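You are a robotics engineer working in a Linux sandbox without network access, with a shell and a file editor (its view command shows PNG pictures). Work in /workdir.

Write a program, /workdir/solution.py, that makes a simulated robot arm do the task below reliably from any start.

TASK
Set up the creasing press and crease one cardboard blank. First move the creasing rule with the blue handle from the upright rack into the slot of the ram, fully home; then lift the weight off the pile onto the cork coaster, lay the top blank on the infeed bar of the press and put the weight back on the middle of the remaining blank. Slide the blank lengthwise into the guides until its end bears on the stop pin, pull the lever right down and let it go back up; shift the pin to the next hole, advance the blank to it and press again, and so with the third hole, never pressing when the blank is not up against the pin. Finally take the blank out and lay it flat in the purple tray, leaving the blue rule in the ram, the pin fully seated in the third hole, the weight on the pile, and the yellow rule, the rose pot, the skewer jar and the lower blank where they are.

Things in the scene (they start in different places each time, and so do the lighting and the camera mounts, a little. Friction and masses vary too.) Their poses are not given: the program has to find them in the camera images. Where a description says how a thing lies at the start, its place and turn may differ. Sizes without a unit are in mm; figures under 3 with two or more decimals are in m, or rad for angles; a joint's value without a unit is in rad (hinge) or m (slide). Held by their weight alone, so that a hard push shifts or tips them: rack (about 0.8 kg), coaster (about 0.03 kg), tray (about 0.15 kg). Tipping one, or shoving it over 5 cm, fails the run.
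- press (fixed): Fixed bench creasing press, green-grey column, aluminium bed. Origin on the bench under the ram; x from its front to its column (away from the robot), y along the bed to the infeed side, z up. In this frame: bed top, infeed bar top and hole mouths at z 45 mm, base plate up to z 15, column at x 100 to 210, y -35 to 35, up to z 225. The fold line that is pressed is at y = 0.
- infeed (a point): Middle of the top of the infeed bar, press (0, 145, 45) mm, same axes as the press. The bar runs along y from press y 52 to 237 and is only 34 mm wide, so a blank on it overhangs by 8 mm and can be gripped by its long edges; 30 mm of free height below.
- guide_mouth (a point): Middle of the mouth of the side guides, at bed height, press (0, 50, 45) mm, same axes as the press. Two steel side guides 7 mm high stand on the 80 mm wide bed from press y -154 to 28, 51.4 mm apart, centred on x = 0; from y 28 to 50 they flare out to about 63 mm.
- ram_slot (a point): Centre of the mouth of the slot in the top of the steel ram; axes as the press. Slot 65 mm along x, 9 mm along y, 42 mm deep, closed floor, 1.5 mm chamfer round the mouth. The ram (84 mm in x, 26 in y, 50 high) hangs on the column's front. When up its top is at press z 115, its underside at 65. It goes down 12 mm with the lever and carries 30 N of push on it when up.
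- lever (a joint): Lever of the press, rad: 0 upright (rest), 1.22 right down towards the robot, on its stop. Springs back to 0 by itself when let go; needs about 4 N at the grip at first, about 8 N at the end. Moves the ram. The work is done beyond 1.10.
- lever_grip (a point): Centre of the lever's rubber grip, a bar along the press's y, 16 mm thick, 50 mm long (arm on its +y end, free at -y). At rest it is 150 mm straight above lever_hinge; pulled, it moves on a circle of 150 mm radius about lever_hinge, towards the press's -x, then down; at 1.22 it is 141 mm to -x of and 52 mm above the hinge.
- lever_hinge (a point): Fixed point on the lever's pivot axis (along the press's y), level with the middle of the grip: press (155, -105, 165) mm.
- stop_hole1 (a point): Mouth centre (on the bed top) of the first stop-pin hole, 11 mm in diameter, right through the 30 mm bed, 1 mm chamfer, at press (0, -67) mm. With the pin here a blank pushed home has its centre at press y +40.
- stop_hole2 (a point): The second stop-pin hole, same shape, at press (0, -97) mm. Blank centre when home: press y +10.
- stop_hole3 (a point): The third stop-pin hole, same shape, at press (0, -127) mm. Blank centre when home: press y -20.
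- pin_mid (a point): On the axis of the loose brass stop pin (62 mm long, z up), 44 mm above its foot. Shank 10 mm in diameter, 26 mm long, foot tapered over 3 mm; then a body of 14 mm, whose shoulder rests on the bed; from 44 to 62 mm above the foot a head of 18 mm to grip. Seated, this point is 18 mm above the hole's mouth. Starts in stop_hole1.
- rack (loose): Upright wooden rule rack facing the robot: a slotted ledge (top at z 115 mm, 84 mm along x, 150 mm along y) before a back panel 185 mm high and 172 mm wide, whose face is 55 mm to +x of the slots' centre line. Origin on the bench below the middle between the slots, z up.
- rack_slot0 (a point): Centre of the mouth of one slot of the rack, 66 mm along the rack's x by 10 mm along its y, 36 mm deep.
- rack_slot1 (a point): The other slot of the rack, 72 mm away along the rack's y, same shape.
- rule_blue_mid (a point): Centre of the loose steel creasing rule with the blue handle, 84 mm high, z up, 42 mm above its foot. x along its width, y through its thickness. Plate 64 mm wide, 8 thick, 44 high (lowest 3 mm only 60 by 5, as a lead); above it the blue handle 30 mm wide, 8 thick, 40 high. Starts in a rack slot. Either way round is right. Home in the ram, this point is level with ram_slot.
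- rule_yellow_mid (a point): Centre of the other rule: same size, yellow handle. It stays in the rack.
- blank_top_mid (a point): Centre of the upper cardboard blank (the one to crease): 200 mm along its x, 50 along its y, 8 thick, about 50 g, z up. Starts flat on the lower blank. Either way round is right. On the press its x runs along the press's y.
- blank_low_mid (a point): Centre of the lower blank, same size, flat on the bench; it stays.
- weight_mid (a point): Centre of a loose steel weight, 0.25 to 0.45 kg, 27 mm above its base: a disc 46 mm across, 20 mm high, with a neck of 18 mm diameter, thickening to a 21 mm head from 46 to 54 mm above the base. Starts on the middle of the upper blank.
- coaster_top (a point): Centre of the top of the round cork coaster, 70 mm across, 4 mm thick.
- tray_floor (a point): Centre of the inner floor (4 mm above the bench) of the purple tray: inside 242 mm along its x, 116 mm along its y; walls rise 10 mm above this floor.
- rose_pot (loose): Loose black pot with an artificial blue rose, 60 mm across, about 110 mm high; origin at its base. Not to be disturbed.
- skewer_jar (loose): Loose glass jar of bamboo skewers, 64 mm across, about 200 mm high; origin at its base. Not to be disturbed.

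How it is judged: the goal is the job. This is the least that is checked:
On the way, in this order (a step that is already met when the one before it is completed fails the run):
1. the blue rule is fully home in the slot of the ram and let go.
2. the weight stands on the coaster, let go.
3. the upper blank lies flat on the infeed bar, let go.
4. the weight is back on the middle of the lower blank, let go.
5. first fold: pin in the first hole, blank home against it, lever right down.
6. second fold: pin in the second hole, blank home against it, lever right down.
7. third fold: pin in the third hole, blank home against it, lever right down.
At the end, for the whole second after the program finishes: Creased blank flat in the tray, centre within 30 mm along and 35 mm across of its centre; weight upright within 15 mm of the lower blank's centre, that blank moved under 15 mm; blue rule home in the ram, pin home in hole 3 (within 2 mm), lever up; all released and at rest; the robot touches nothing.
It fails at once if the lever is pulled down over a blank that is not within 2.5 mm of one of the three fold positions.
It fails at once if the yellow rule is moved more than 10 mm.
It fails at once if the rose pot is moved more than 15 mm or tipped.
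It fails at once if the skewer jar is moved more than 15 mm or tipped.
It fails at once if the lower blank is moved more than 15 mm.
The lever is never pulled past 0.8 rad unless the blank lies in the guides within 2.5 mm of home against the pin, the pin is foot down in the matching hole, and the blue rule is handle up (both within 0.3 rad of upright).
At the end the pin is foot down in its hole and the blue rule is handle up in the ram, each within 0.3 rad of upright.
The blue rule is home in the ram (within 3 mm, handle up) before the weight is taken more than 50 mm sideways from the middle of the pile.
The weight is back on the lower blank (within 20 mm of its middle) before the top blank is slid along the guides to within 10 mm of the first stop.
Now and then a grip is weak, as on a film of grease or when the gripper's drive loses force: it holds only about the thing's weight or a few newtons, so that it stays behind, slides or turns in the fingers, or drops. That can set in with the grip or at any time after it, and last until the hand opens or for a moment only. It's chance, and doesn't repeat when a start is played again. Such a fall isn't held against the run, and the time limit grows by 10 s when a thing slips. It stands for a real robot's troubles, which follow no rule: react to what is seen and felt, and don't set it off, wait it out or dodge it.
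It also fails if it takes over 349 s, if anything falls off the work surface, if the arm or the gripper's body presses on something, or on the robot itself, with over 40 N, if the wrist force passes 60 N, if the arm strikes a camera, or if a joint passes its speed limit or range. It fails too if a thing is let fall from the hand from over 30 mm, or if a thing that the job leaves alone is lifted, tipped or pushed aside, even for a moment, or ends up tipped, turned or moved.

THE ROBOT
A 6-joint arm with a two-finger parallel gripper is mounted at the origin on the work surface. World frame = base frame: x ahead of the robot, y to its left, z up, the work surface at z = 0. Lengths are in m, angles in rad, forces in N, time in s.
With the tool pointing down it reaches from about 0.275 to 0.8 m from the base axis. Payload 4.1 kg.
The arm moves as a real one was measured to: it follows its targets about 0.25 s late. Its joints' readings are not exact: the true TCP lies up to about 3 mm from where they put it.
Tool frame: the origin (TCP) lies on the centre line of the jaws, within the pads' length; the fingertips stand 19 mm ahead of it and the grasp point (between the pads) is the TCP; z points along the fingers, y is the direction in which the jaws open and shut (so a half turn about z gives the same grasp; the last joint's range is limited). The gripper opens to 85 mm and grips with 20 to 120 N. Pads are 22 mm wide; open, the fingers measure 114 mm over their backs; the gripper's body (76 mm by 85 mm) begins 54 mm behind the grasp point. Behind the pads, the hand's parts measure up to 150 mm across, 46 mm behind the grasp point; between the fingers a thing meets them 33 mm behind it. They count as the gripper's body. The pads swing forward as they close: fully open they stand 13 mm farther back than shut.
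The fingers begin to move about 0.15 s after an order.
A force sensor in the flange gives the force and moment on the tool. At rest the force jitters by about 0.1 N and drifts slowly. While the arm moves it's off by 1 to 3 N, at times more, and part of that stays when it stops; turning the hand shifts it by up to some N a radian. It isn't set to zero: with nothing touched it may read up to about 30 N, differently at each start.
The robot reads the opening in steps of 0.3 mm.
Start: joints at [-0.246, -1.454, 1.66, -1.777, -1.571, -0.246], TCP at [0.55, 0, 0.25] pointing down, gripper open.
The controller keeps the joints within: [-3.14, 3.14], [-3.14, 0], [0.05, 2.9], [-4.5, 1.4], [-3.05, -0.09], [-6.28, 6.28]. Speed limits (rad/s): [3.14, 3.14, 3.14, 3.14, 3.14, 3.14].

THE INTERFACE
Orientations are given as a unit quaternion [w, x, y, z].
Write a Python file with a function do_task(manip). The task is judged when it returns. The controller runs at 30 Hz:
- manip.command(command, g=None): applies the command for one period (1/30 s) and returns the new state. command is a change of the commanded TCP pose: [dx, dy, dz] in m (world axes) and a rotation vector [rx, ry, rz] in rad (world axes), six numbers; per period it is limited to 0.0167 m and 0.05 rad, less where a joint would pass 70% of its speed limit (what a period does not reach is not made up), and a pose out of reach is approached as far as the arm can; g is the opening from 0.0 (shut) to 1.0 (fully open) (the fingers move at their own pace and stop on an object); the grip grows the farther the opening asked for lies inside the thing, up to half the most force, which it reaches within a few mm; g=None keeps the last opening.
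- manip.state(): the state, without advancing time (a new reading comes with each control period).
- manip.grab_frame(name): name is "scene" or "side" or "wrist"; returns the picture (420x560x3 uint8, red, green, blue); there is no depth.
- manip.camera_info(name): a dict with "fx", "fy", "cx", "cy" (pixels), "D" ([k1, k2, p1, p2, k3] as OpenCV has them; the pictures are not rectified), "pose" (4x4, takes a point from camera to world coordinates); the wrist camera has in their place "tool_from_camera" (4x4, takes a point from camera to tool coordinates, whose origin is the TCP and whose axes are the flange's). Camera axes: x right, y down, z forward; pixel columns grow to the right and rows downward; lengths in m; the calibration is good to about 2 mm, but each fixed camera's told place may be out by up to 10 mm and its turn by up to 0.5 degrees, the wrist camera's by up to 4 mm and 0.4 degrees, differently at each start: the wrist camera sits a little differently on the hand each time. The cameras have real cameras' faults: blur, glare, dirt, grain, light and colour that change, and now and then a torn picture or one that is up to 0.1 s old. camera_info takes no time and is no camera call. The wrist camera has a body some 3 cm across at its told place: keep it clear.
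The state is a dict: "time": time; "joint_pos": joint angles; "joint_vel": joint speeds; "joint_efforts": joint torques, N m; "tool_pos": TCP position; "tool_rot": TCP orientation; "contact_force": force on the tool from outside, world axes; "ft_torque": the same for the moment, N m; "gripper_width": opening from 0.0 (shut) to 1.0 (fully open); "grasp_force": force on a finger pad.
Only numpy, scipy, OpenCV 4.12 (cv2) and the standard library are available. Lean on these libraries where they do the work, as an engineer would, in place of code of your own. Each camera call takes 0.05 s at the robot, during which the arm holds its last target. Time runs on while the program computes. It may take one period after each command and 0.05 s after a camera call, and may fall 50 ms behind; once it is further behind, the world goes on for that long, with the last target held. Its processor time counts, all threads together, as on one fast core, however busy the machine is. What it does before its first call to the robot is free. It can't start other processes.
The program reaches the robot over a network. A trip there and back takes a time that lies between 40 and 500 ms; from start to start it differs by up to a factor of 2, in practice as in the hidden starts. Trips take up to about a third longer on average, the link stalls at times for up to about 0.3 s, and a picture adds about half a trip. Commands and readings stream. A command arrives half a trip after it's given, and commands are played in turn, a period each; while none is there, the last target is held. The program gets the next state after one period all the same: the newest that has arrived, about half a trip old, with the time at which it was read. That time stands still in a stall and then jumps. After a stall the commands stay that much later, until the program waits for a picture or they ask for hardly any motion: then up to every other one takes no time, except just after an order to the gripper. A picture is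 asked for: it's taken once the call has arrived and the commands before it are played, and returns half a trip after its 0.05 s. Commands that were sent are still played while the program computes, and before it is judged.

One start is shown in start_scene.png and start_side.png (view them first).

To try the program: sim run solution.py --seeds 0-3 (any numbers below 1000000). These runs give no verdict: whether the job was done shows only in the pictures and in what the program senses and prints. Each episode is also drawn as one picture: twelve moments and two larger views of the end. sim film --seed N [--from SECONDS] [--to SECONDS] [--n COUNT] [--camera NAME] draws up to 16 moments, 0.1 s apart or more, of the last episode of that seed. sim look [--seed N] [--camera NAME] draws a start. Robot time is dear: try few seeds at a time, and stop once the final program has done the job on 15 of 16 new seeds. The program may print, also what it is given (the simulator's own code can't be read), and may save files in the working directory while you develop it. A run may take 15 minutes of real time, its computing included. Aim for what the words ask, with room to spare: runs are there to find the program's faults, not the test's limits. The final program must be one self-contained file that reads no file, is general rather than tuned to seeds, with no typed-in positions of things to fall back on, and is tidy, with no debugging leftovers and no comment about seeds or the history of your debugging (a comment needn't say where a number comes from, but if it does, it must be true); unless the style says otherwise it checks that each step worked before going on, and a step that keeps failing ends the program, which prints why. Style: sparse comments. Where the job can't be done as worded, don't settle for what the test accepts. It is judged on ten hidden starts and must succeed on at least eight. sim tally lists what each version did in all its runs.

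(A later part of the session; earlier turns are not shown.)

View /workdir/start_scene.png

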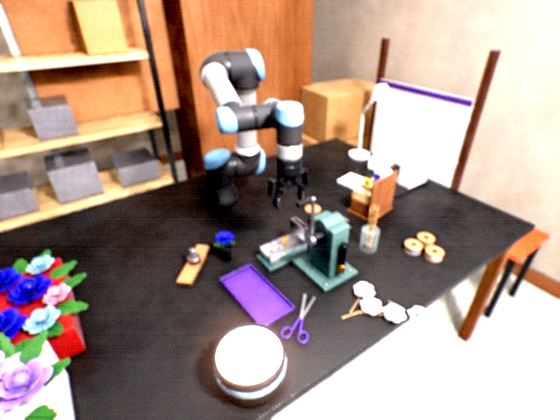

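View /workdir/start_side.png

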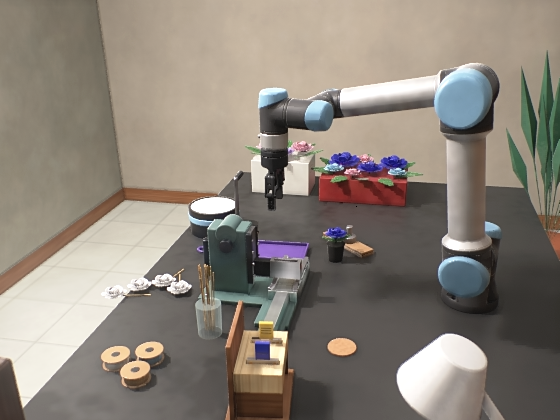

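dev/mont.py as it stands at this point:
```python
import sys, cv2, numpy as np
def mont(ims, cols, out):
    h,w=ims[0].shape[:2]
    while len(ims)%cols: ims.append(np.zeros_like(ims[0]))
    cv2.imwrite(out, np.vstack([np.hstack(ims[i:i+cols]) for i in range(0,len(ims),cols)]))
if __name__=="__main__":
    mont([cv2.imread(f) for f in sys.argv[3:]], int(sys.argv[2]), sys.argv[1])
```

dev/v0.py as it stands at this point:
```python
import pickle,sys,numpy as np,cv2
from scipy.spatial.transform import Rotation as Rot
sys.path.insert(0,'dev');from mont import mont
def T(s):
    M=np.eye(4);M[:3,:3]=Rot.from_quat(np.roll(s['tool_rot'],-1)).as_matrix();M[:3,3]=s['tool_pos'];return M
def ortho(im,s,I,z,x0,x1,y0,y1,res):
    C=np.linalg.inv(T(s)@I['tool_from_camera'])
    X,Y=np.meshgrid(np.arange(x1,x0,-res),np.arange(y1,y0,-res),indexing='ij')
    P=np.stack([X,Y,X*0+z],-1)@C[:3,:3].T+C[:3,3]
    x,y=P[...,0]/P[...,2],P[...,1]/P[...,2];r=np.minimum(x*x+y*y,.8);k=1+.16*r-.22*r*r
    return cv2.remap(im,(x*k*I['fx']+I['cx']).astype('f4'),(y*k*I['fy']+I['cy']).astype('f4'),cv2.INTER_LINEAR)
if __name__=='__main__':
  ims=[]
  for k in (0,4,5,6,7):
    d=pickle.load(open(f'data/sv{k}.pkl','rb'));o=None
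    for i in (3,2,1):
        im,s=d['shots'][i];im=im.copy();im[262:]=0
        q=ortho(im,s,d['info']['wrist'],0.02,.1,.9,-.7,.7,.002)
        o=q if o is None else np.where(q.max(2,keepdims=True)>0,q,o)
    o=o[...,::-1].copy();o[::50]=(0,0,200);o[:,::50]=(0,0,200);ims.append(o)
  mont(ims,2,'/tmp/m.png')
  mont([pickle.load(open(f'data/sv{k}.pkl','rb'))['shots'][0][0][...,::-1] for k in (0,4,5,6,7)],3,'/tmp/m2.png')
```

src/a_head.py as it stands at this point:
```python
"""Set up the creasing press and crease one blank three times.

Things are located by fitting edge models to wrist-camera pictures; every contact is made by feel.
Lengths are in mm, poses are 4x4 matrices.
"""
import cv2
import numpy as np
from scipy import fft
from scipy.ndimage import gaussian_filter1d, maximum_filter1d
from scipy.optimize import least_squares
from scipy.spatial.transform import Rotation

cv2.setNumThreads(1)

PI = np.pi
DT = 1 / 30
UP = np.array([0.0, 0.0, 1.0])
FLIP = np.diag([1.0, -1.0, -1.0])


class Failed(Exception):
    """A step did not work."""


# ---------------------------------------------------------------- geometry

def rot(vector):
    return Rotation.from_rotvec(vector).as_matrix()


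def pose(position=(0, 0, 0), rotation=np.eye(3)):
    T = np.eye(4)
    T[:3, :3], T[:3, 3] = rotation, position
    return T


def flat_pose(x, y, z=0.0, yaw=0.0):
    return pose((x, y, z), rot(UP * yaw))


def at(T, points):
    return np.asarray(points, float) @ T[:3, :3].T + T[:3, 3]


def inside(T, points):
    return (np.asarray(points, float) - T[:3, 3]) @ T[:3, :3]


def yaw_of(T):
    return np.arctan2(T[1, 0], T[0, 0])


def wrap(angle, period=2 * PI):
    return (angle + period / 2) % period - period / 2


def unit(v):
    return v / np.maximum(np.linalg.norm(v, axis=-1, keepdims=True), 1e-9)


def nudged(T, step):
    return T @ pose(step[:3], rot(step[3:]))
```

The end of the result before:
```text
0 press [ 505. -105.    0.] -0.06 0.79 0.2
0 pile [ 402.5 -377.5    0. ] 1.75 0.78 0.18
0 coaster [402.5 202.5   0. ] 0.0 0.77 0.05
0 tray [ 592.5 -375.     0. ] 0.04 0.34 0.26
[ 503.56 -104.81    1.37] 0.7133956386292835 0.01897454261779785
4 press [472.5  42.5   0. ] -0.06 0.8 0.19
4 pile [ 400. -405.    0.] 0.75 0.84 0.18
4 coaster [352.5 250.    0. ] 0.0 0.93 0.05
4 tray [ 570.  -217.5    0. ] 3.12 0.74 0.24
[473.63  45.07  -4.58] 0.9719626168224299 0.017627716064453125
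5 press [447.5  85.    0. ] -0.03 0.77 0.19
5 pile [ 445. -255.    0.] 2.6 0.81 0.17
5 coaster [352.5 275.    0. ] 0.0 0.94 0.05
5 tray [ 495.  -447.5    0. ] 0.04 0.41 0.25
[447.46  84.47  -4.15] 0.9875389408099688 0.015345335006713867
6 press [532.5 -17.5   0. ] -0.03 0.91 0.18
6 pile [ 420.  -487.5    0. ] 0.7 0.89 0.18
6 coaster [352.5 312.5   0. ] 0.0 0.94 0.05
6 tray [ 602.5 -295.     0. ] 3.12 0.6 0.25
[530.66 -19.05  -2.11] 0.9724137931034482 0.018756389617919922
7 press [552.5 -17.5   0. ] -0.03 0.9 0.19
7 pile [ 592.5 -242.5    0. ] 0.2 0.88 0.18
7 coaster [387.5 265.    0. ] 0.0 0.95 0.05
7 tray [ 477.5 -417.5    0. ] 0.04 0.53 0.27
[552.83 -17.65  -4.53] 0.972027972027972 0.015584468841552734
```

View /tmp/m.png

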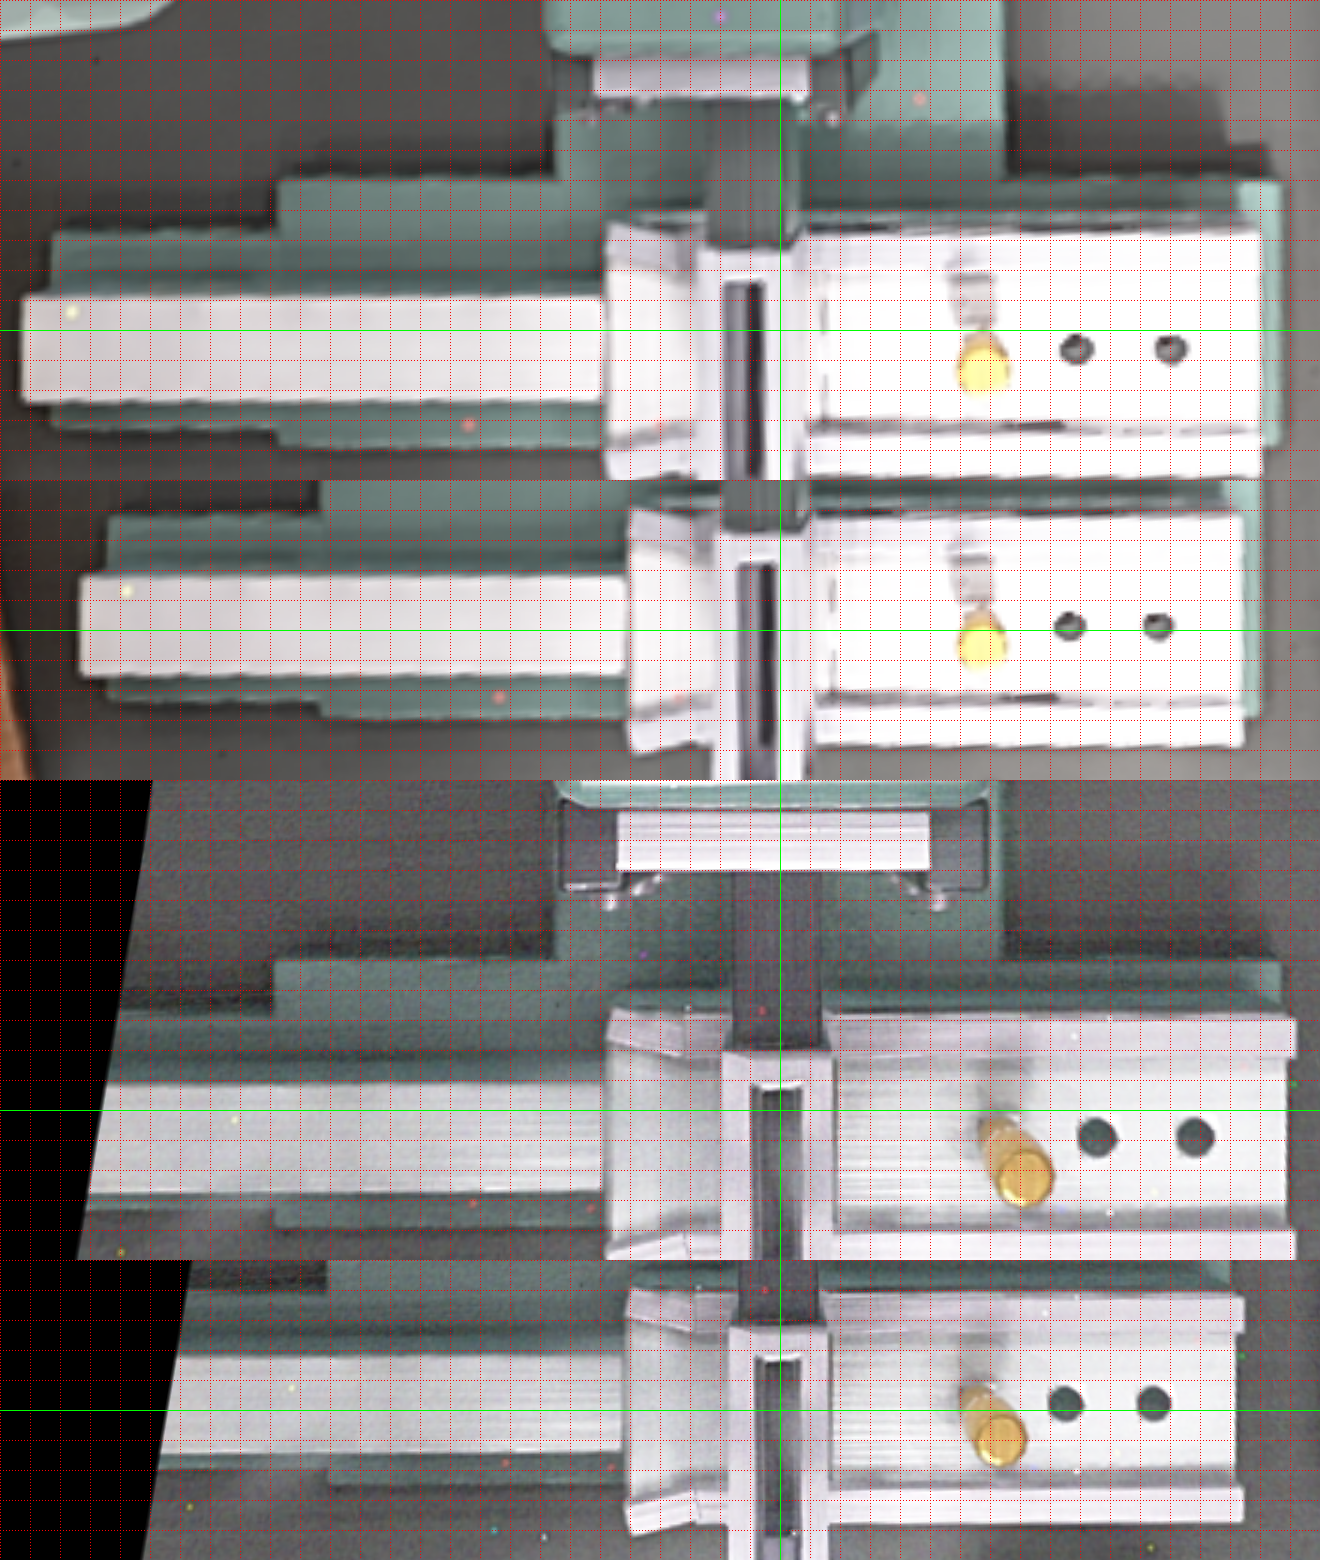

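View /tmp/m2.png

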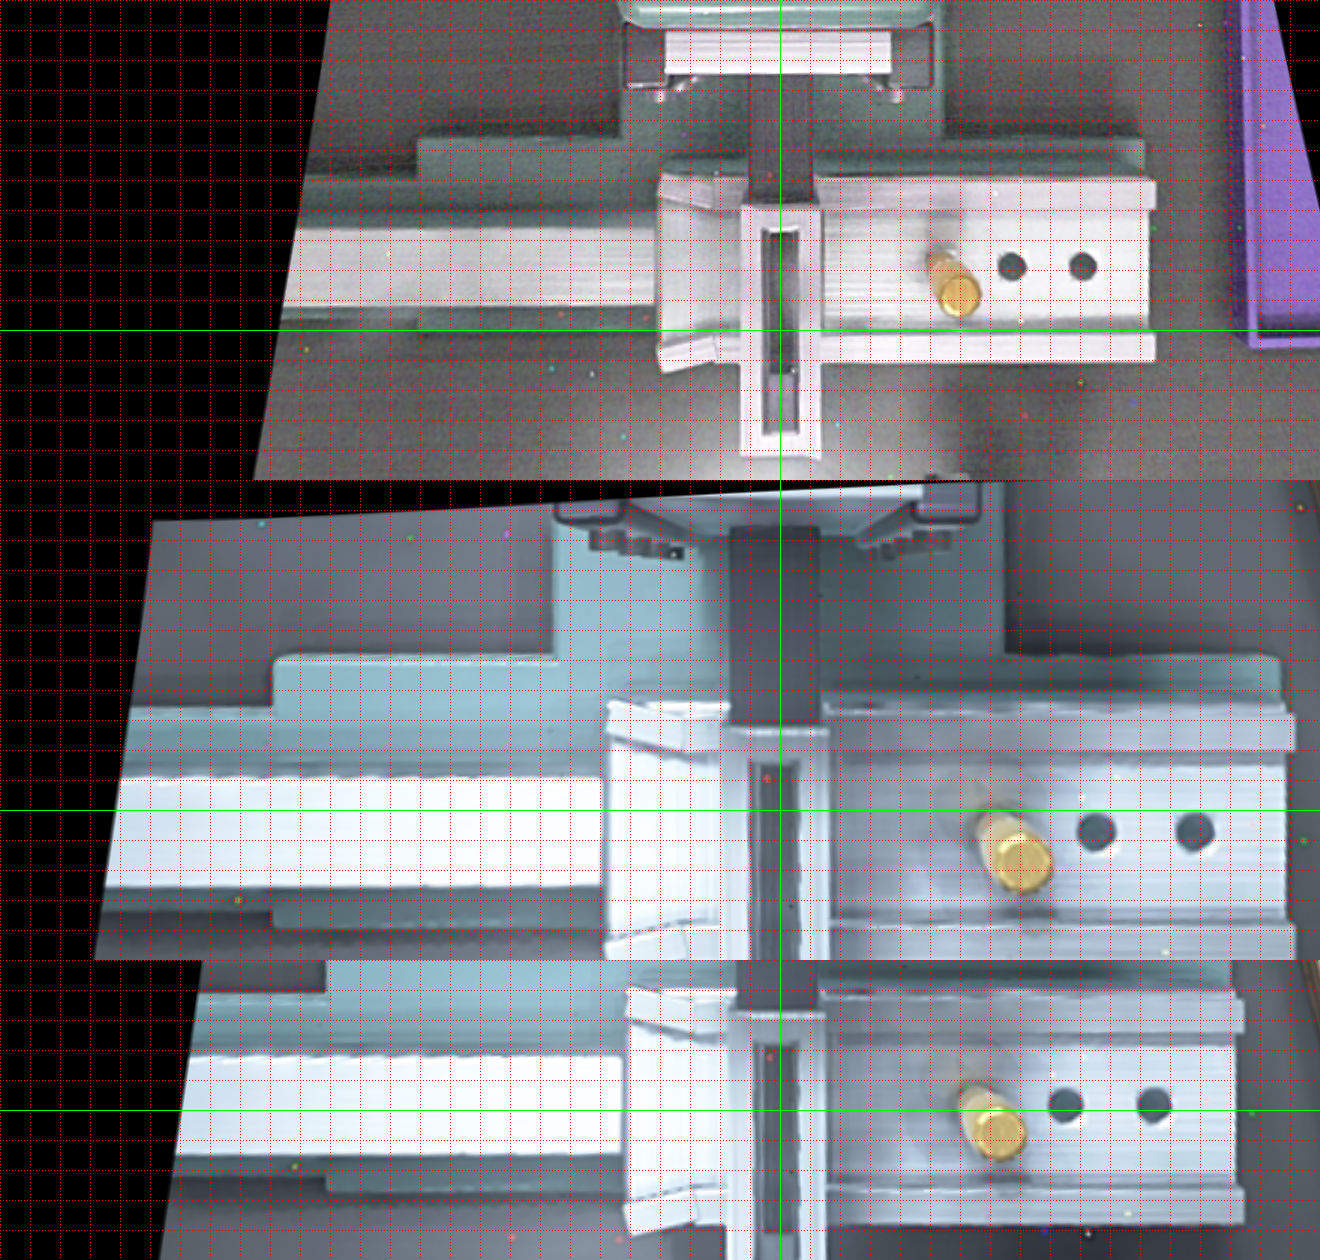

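```bash
cd /workdir; cat > src/c_arm.py <<'E'
# ---------------------------------------------------------------- the arm

def hand(position, yaw, lean=(0, 0, 0)):
    """Tool pose pointing down with the camera on the yaw side, then leant by a world rotation vector."""
    return pose(position, rot(lean) @ rot(UP * yaw) @ FLIP)


def heading(T):
    return np.arctan2(T[0, 1], -T[1, 1])


def shifted(T, offset):
    return pose(T[:3, 3] + offset, T[:3, :3])


class Arm:
    def __init__(self, manip):
        self.manip = manip
        self.camera = Camera(manip.camera_info("wrist"))
        self.state = manip.state()
        self.target = self.tool
        self.turn = heading(self.target)
        self.asked = 85.0
        self.forces = deque([np.array(self.state["contact_force"])], maxlen=8)
        self.zero = self.forces[0]

    @property
    def tool(self):
        turn = Rotation.from_quat(np.roll(self.state["tool_rot"], -1))
        return pose(1000 * np.array(self.state["tool_pos"]), turn.as_matrix())

    @property
    def position(self):
        return 1000 * np.array(self.state["tool_pos"])

    @property
    def opening(self):
        return 85 * self.state["gripper_width"]

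    def force(self, readings=3):
        return np.mean(list(self.forces)[-readings:], axis=0) - self.zero

    def step(self, T):
        turn = Rotation.from_matrix(T[:3, :3] @ self.target[:3, :3].T).as_rotvec()
        self.state = self.manip.command(np.r_[(T[:3, 3] - self.target[:3, 3]) / 1000, turn], self.asked / 85)
        self.target = T
        self.forces.append(np.array(self.state["contact_force"]))

    def wait(self, seconds):
        for _ in range(round(seconds / DT)):
            self.step(self.target)

    def settle(self, within=0.25):
        for _ in range(45):
            if np.abs(at(self.tool - self.target, [(0, 0, 0), (100, 0, -150)])).max() < within:
                break
            self.step(self.target)

    def tare(self):
        self.wait(0.2)
        self.zero = self.zero + self.force(6)

    def path(self, goals, speed):
        """Poses, one a period, along straight lines through the goals, with the corners eased."""
        knots = []
        for T in [self.target, *goals]:
            self.turn += wrap(heading(T) - self.turn)
            if abs(self.turn) > 4.6:
                self.turn = wrap(self.turn)
            lean = Rotation.from_matrix(rot(-UP * self.turn) @ T[:3, :3] @ FLIP).as_rotvec()
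            knots.append(np.r_[T[:3, 3], self.turn, lean])
        legs = np.diff(knots, axis=0)
        spans = np.maximum(np.linalg.norm(legs[:, :3], axis=1) / speed, np.linalg.norm(legs[:, 3:], axis=1) / 1.25)
        times = np.r_[0, np.cumsum(spans + 1e-6)]
        ease = 3 if speed < 70 else int(np.clip(times[-1] / DT, 3, 9))
        clock = np.arange(-(ease // 2) + 1, times[-1] / DT + ease // 2 + 1) * DT
        rows = np.column_stack([np.interp(clock, times, column) for column in np.transpose(knots)])
        for row in uniform_filter1d(rows, ease, axis=0, mode="nearest"):
            yield pose(row[:3], rot(UP * row[3]) @ rot(row[4:]) @ FLIP)

    def move(self, *goals, speed=350, within=0.25):
        for T in self.path(goals, speed):
            self.step(T)
        self.settle(within)

    def jaws(self, opening):
        self.asked = opening
        seen = deque(maxlen=4)
        start = self.state["time"]
        while self.state["time"] < start + 2.5:
            then = self.state["time"]
            self.step(self.target)
            if self.state["time"] > then:
                seen.append(self.opening)
            if self.state["time"] > start + 0.55 and np.ptp(seen) < 0.2:
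                break

    def look(self):
        self.wait(0.1)
        picture = self.manip.grab_frame("wrist")
        self.step(self.target)
        return View(self.camera, picture, self.tool, self.opening)


E
sed -i 's/^import cv2/from collections import deque\n\nimport cv2/; s/maximum_filter1d/uniform_filter1d/' src/a_head.py
cat > dev/wrap.py <<'E'

import pickle as _pk, os as _os, traceback as _tb
_inner = do_task
_LOG = dict(st=[], views=[], notes=[])
class _M:
    def __init__(s, m): s.m = m
    def __getattr__(s, n): return getattr(s.m, n)
_step = Arm.step
def _s(self, T):
    _step(self, T); s = self.state
    _LOG['st'].append(np.r_[s['time'], T[:3, 3], 1000*s['tool_pos'], s['contact_force'], self.zero, 85*s['gripper_width'], self.asked, s['grasp_force'], s['ft_torque'], s['joint_pos']])
Arm.step = _s
_vi = View.__init__
def _v(self, camera, picture, tool, opening):
    _vi(self, camera, picture, tool, opening); self.idx=len(_LOG['views'])
    _LOG['views'].append((picture, tool, opening, camera.mount.copy(), _LOG['st'][-1][0]))
View.__init__ = _v
_fit = fit
def fit(views, model, shade, T, *a, **k):
    r = _fit(views, model, shade, T, *a, **k)
    _LOG['notes'].append(([v.idx for v in views], model, r[0], r[1], views[0].camera.mount.copy()))
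    return r
def dbg(*a): print('%6.1f' % _LOG['st'][-1][0], *[np.round(x,2) if isinstance(x,(float,np.ndarray,np.floating)) else x for x in a])
def do_task(m):
    np.set_printoptions(precision=2, suppress=True, linewidth=160)
    _LOG['info'] = m.camera_info('wrist')
    try: _inner(m)
    except Exception: print(_tb.format_exc()[-1500:])
    finally:
        key = _os.urandom(4).hex(); print('KEY', key)
        _pk.dump(_LOG, open(f'data/k_{key}.pkl', 'wb'))
E
cat > dev/run.sh <<'E'
#!/bin/bash
# run.sh program seeds
cd /workdir; cat $1 dev/wrap.py $3 > dev/logged.py
sim run dev/logged.py --seeds $2 > /tmp/out.txt 2>&1
python3 - <<'P'
import re,os
seed=None
for l in open('/tmp/out.txt'):
    m=re.match(r'seed (\d+):',l)
    if m: seed=m[1]
    m=re.search(r'KEY (\w+)',l)
    if m and os.path.exists(f'data/k_{m[1]}.pkl'): os.rename(f'data/k_{m[1]}.pkl',f'data/r{seed}.pkl')
    else: print(l,end='')
P
cat /tmp/out.txt >> data/all_out.txt
E
chmod +x dev/run.sh
cat > dev/p2.py <<'E'
BAR=np.vstack([line((17,56,45),(17,237,45),1),line((17,237,45),(-17,237,45),1),line((-17,237,45),(-17,56,45),1)])
HOLES=np.vstack([circle(0,y,45,5.8,-1,20) for y in(-97,-127)])
PC=np.vstack([BAR,HOLES,line((-40,-20,45),(-40,-154,45),1),line((-40,-154,45),(40,-154,45),1),line((40,-154,45),(40,-20,45),1)])
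def do_task(m):
    a=Arm(m)
    a.move(shifted(a.target,(-10,0,150)),within=20)
    V=[]
    for y,l in ((-270,-.42),(-150,-.22),(50,-.2),(230,-.17),(330,-.02)):
        a.move(hand((500,y,480),-PI/2,(l,0,0)),within=1);V.append(a.look())
    B=(200,780,-600,600)
    P,s=search(V,PC,metal,np.arange(-.6,.61,.03),B);dbg(P[:3,3],s)
    pile,s=search(V,rectangle(-100,100,-25,25,16,1),card,np.arange(0,PI,.05),B);dbg(pile[:3,3],s)
    rack,s=search(V,rectangle(-42,42,-75,75,115,1),card,np.arange(-.9,.9,.05),(300,750,150,600));dbg(rack[:3,3],s)
    py=yaw_of(P)
    a.move(hand(at(P,(-30,0,380)),py-PI/2),within=10)
    for p,y in (((-20,-40,210),-PI/2),((-25,20,210),0),((-20,-30,210),PI/2),((0,0,210),PI)):
        a.move(hand(at(P,p),py+y));a.look()
    a.move(hand(at(P,(0,100,210)),py+PI/2),hand(at(P,(0,100,270)),py),hand(at(rack,(-30,20,280)),yaw_of(rack)));a.look()
    a.move(hand(at(rack,(-20,20,230)),yaw_of(rack)));a.look()
    a.move(hand(at(rack,(-20,20,280)),yaw_of(rack)))
    a.asked=0
    a.move(hand(at(P,(0,130,260)),py-PI/2));a.look()
    a.move(hand(at(P,(0,130,74)),py-PI/2));a.look()
    for sp in (4,8):
        a.tare()
        for i in range(200):
            a.step(shifted(a.target,(0,0,-sp*DT)))
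            if a.force()[2]>5:break
        dbg('touch',a.position,a.target[:3,3]);a.wait(.8);dbg(a.position,a.force())
        a.move(hand(at(P,(0,130,72)),py-PI/2),speed=50)
    a.asked=85
    a.move(hand(at(P,(0,130,220)),py-PI/2))
    a.move(hand(at(P,(-80,0,220)),py-PI/2),hand(at(P,(-80,-250,220)),py-PI/2),hand(at(pile,(0,0,200)),py-PI/2));a.look()
E
cat src/a_head.py src/b_vision.py src/c_arm.py dev/p2.py > /tmp/p.py; dev/run.sh /tmp/p.py 0-2
cat > dev/show.py <<'E'
import pickle,sys,numpy as np,cv2
sys.path.insert(0,'dev');from mont import mont
ims=[]
for a in sys.argv[2:]:
    k,_,r=a.partition(':');d=pickle.load(open(f'data/r{k}.pkl','rb'))
    for i in (eval(f'np.r_[{r}]') if r else range(len(d['views']))):
        if i>=len(d['views']):continue
        im=d['views'][i][0][...,::-1].copy();cv2.putText(im,f"{k}:{i} t={d['views'][i][4]:.1f}",(5,410),0,.6,(0,0,255),2);ims.append(im)
mont(ims,int(sys.argv[1]),'/tmp/m.png')
E
python3 dev/show.py 3 0:0:15
```

View /tmp/m.png

```text
seed 0: stopped at 40.66 s: the force at the wrist passed 60 N (40.66 s, 0.55 s of it while the program computed)
  peaks (forces smoothed over 0.04 s; joint_speed as a share of its limit): {'wrist_N': 60.36, 'joint_speed': 0.44}
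  printed:
       9.6 [ 507.5 -105.     0. ] 0.84
       9.6 [ 405.  -372.5    0. ] 0.83
       9.6 [525.  422.5   0. ] 0.55
      37.0 touch [519.23  24.47  62.65] [519.18  24.47  61.2 ]
      37.8 [519.36  24.46  62.47] [-17.4    1.36  31.83]
      40.4 touch [519.26  24.46  62.58] [519.18  24.47  59.73]
seed 1: stopped at 39.71 s: the force at the wrist passed 60 N (39.71 s, 0.54 s of it while the program computed)
  peaks (forces smoothed over 0.04 s; joint_speed as a share of its limit): {'wrist_N': 60.03, 'joint_speed': 0.44}
  printed:
       9.5 [550.  -12.5   0. ] 0.92
       9.5 [ 520. -245.    0.] 0.91
       9.5 [480.  452.5   0. ] 0.54
      35.8 touch [542.25 117.26  62.55] [542.2  117.27  61.07]
      36.6 [542.35 117.28  62.38] [-16.39  -1.34  29.35]
      39.2 touch [542.26 117.26  62.5 ] [542.2  117.27  59.73]
seed 2: stopped at 38.94 s: the force at the wrist passed 60 N (38.94 s, 0.53 s of it while the program computed)
  peaks (forces smoothed over 0.04 s; joint_speed as a share of its limit): {'wrist_N': 60.21, 'joint_speed': 0.44}
  printed:
       9.5 [505.   62.5   0. ] 0.9
       9.5 [ 450. -505.    0.] 0.88
       9.5 [377.5 400.    0. ] 0.61
      35.1 touch [512.84 192.27  62.59] [512.8  192.27  61.2 ]
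      36.0 [512.94 192.28  62.42] [-14.96  -4.17  27.4 ]
      38.5 touch [512.87 192.27  62.5 ] [512.8  192.27  59.73]
seed 0 drawn, picture: /workdir/pics/film_12_0.png
seed 1 drawn, picture: /workdir/pics/film_12_1.png
seed 2 drawn, picture: /workdir/pics/film_12_2.png
3 run
```

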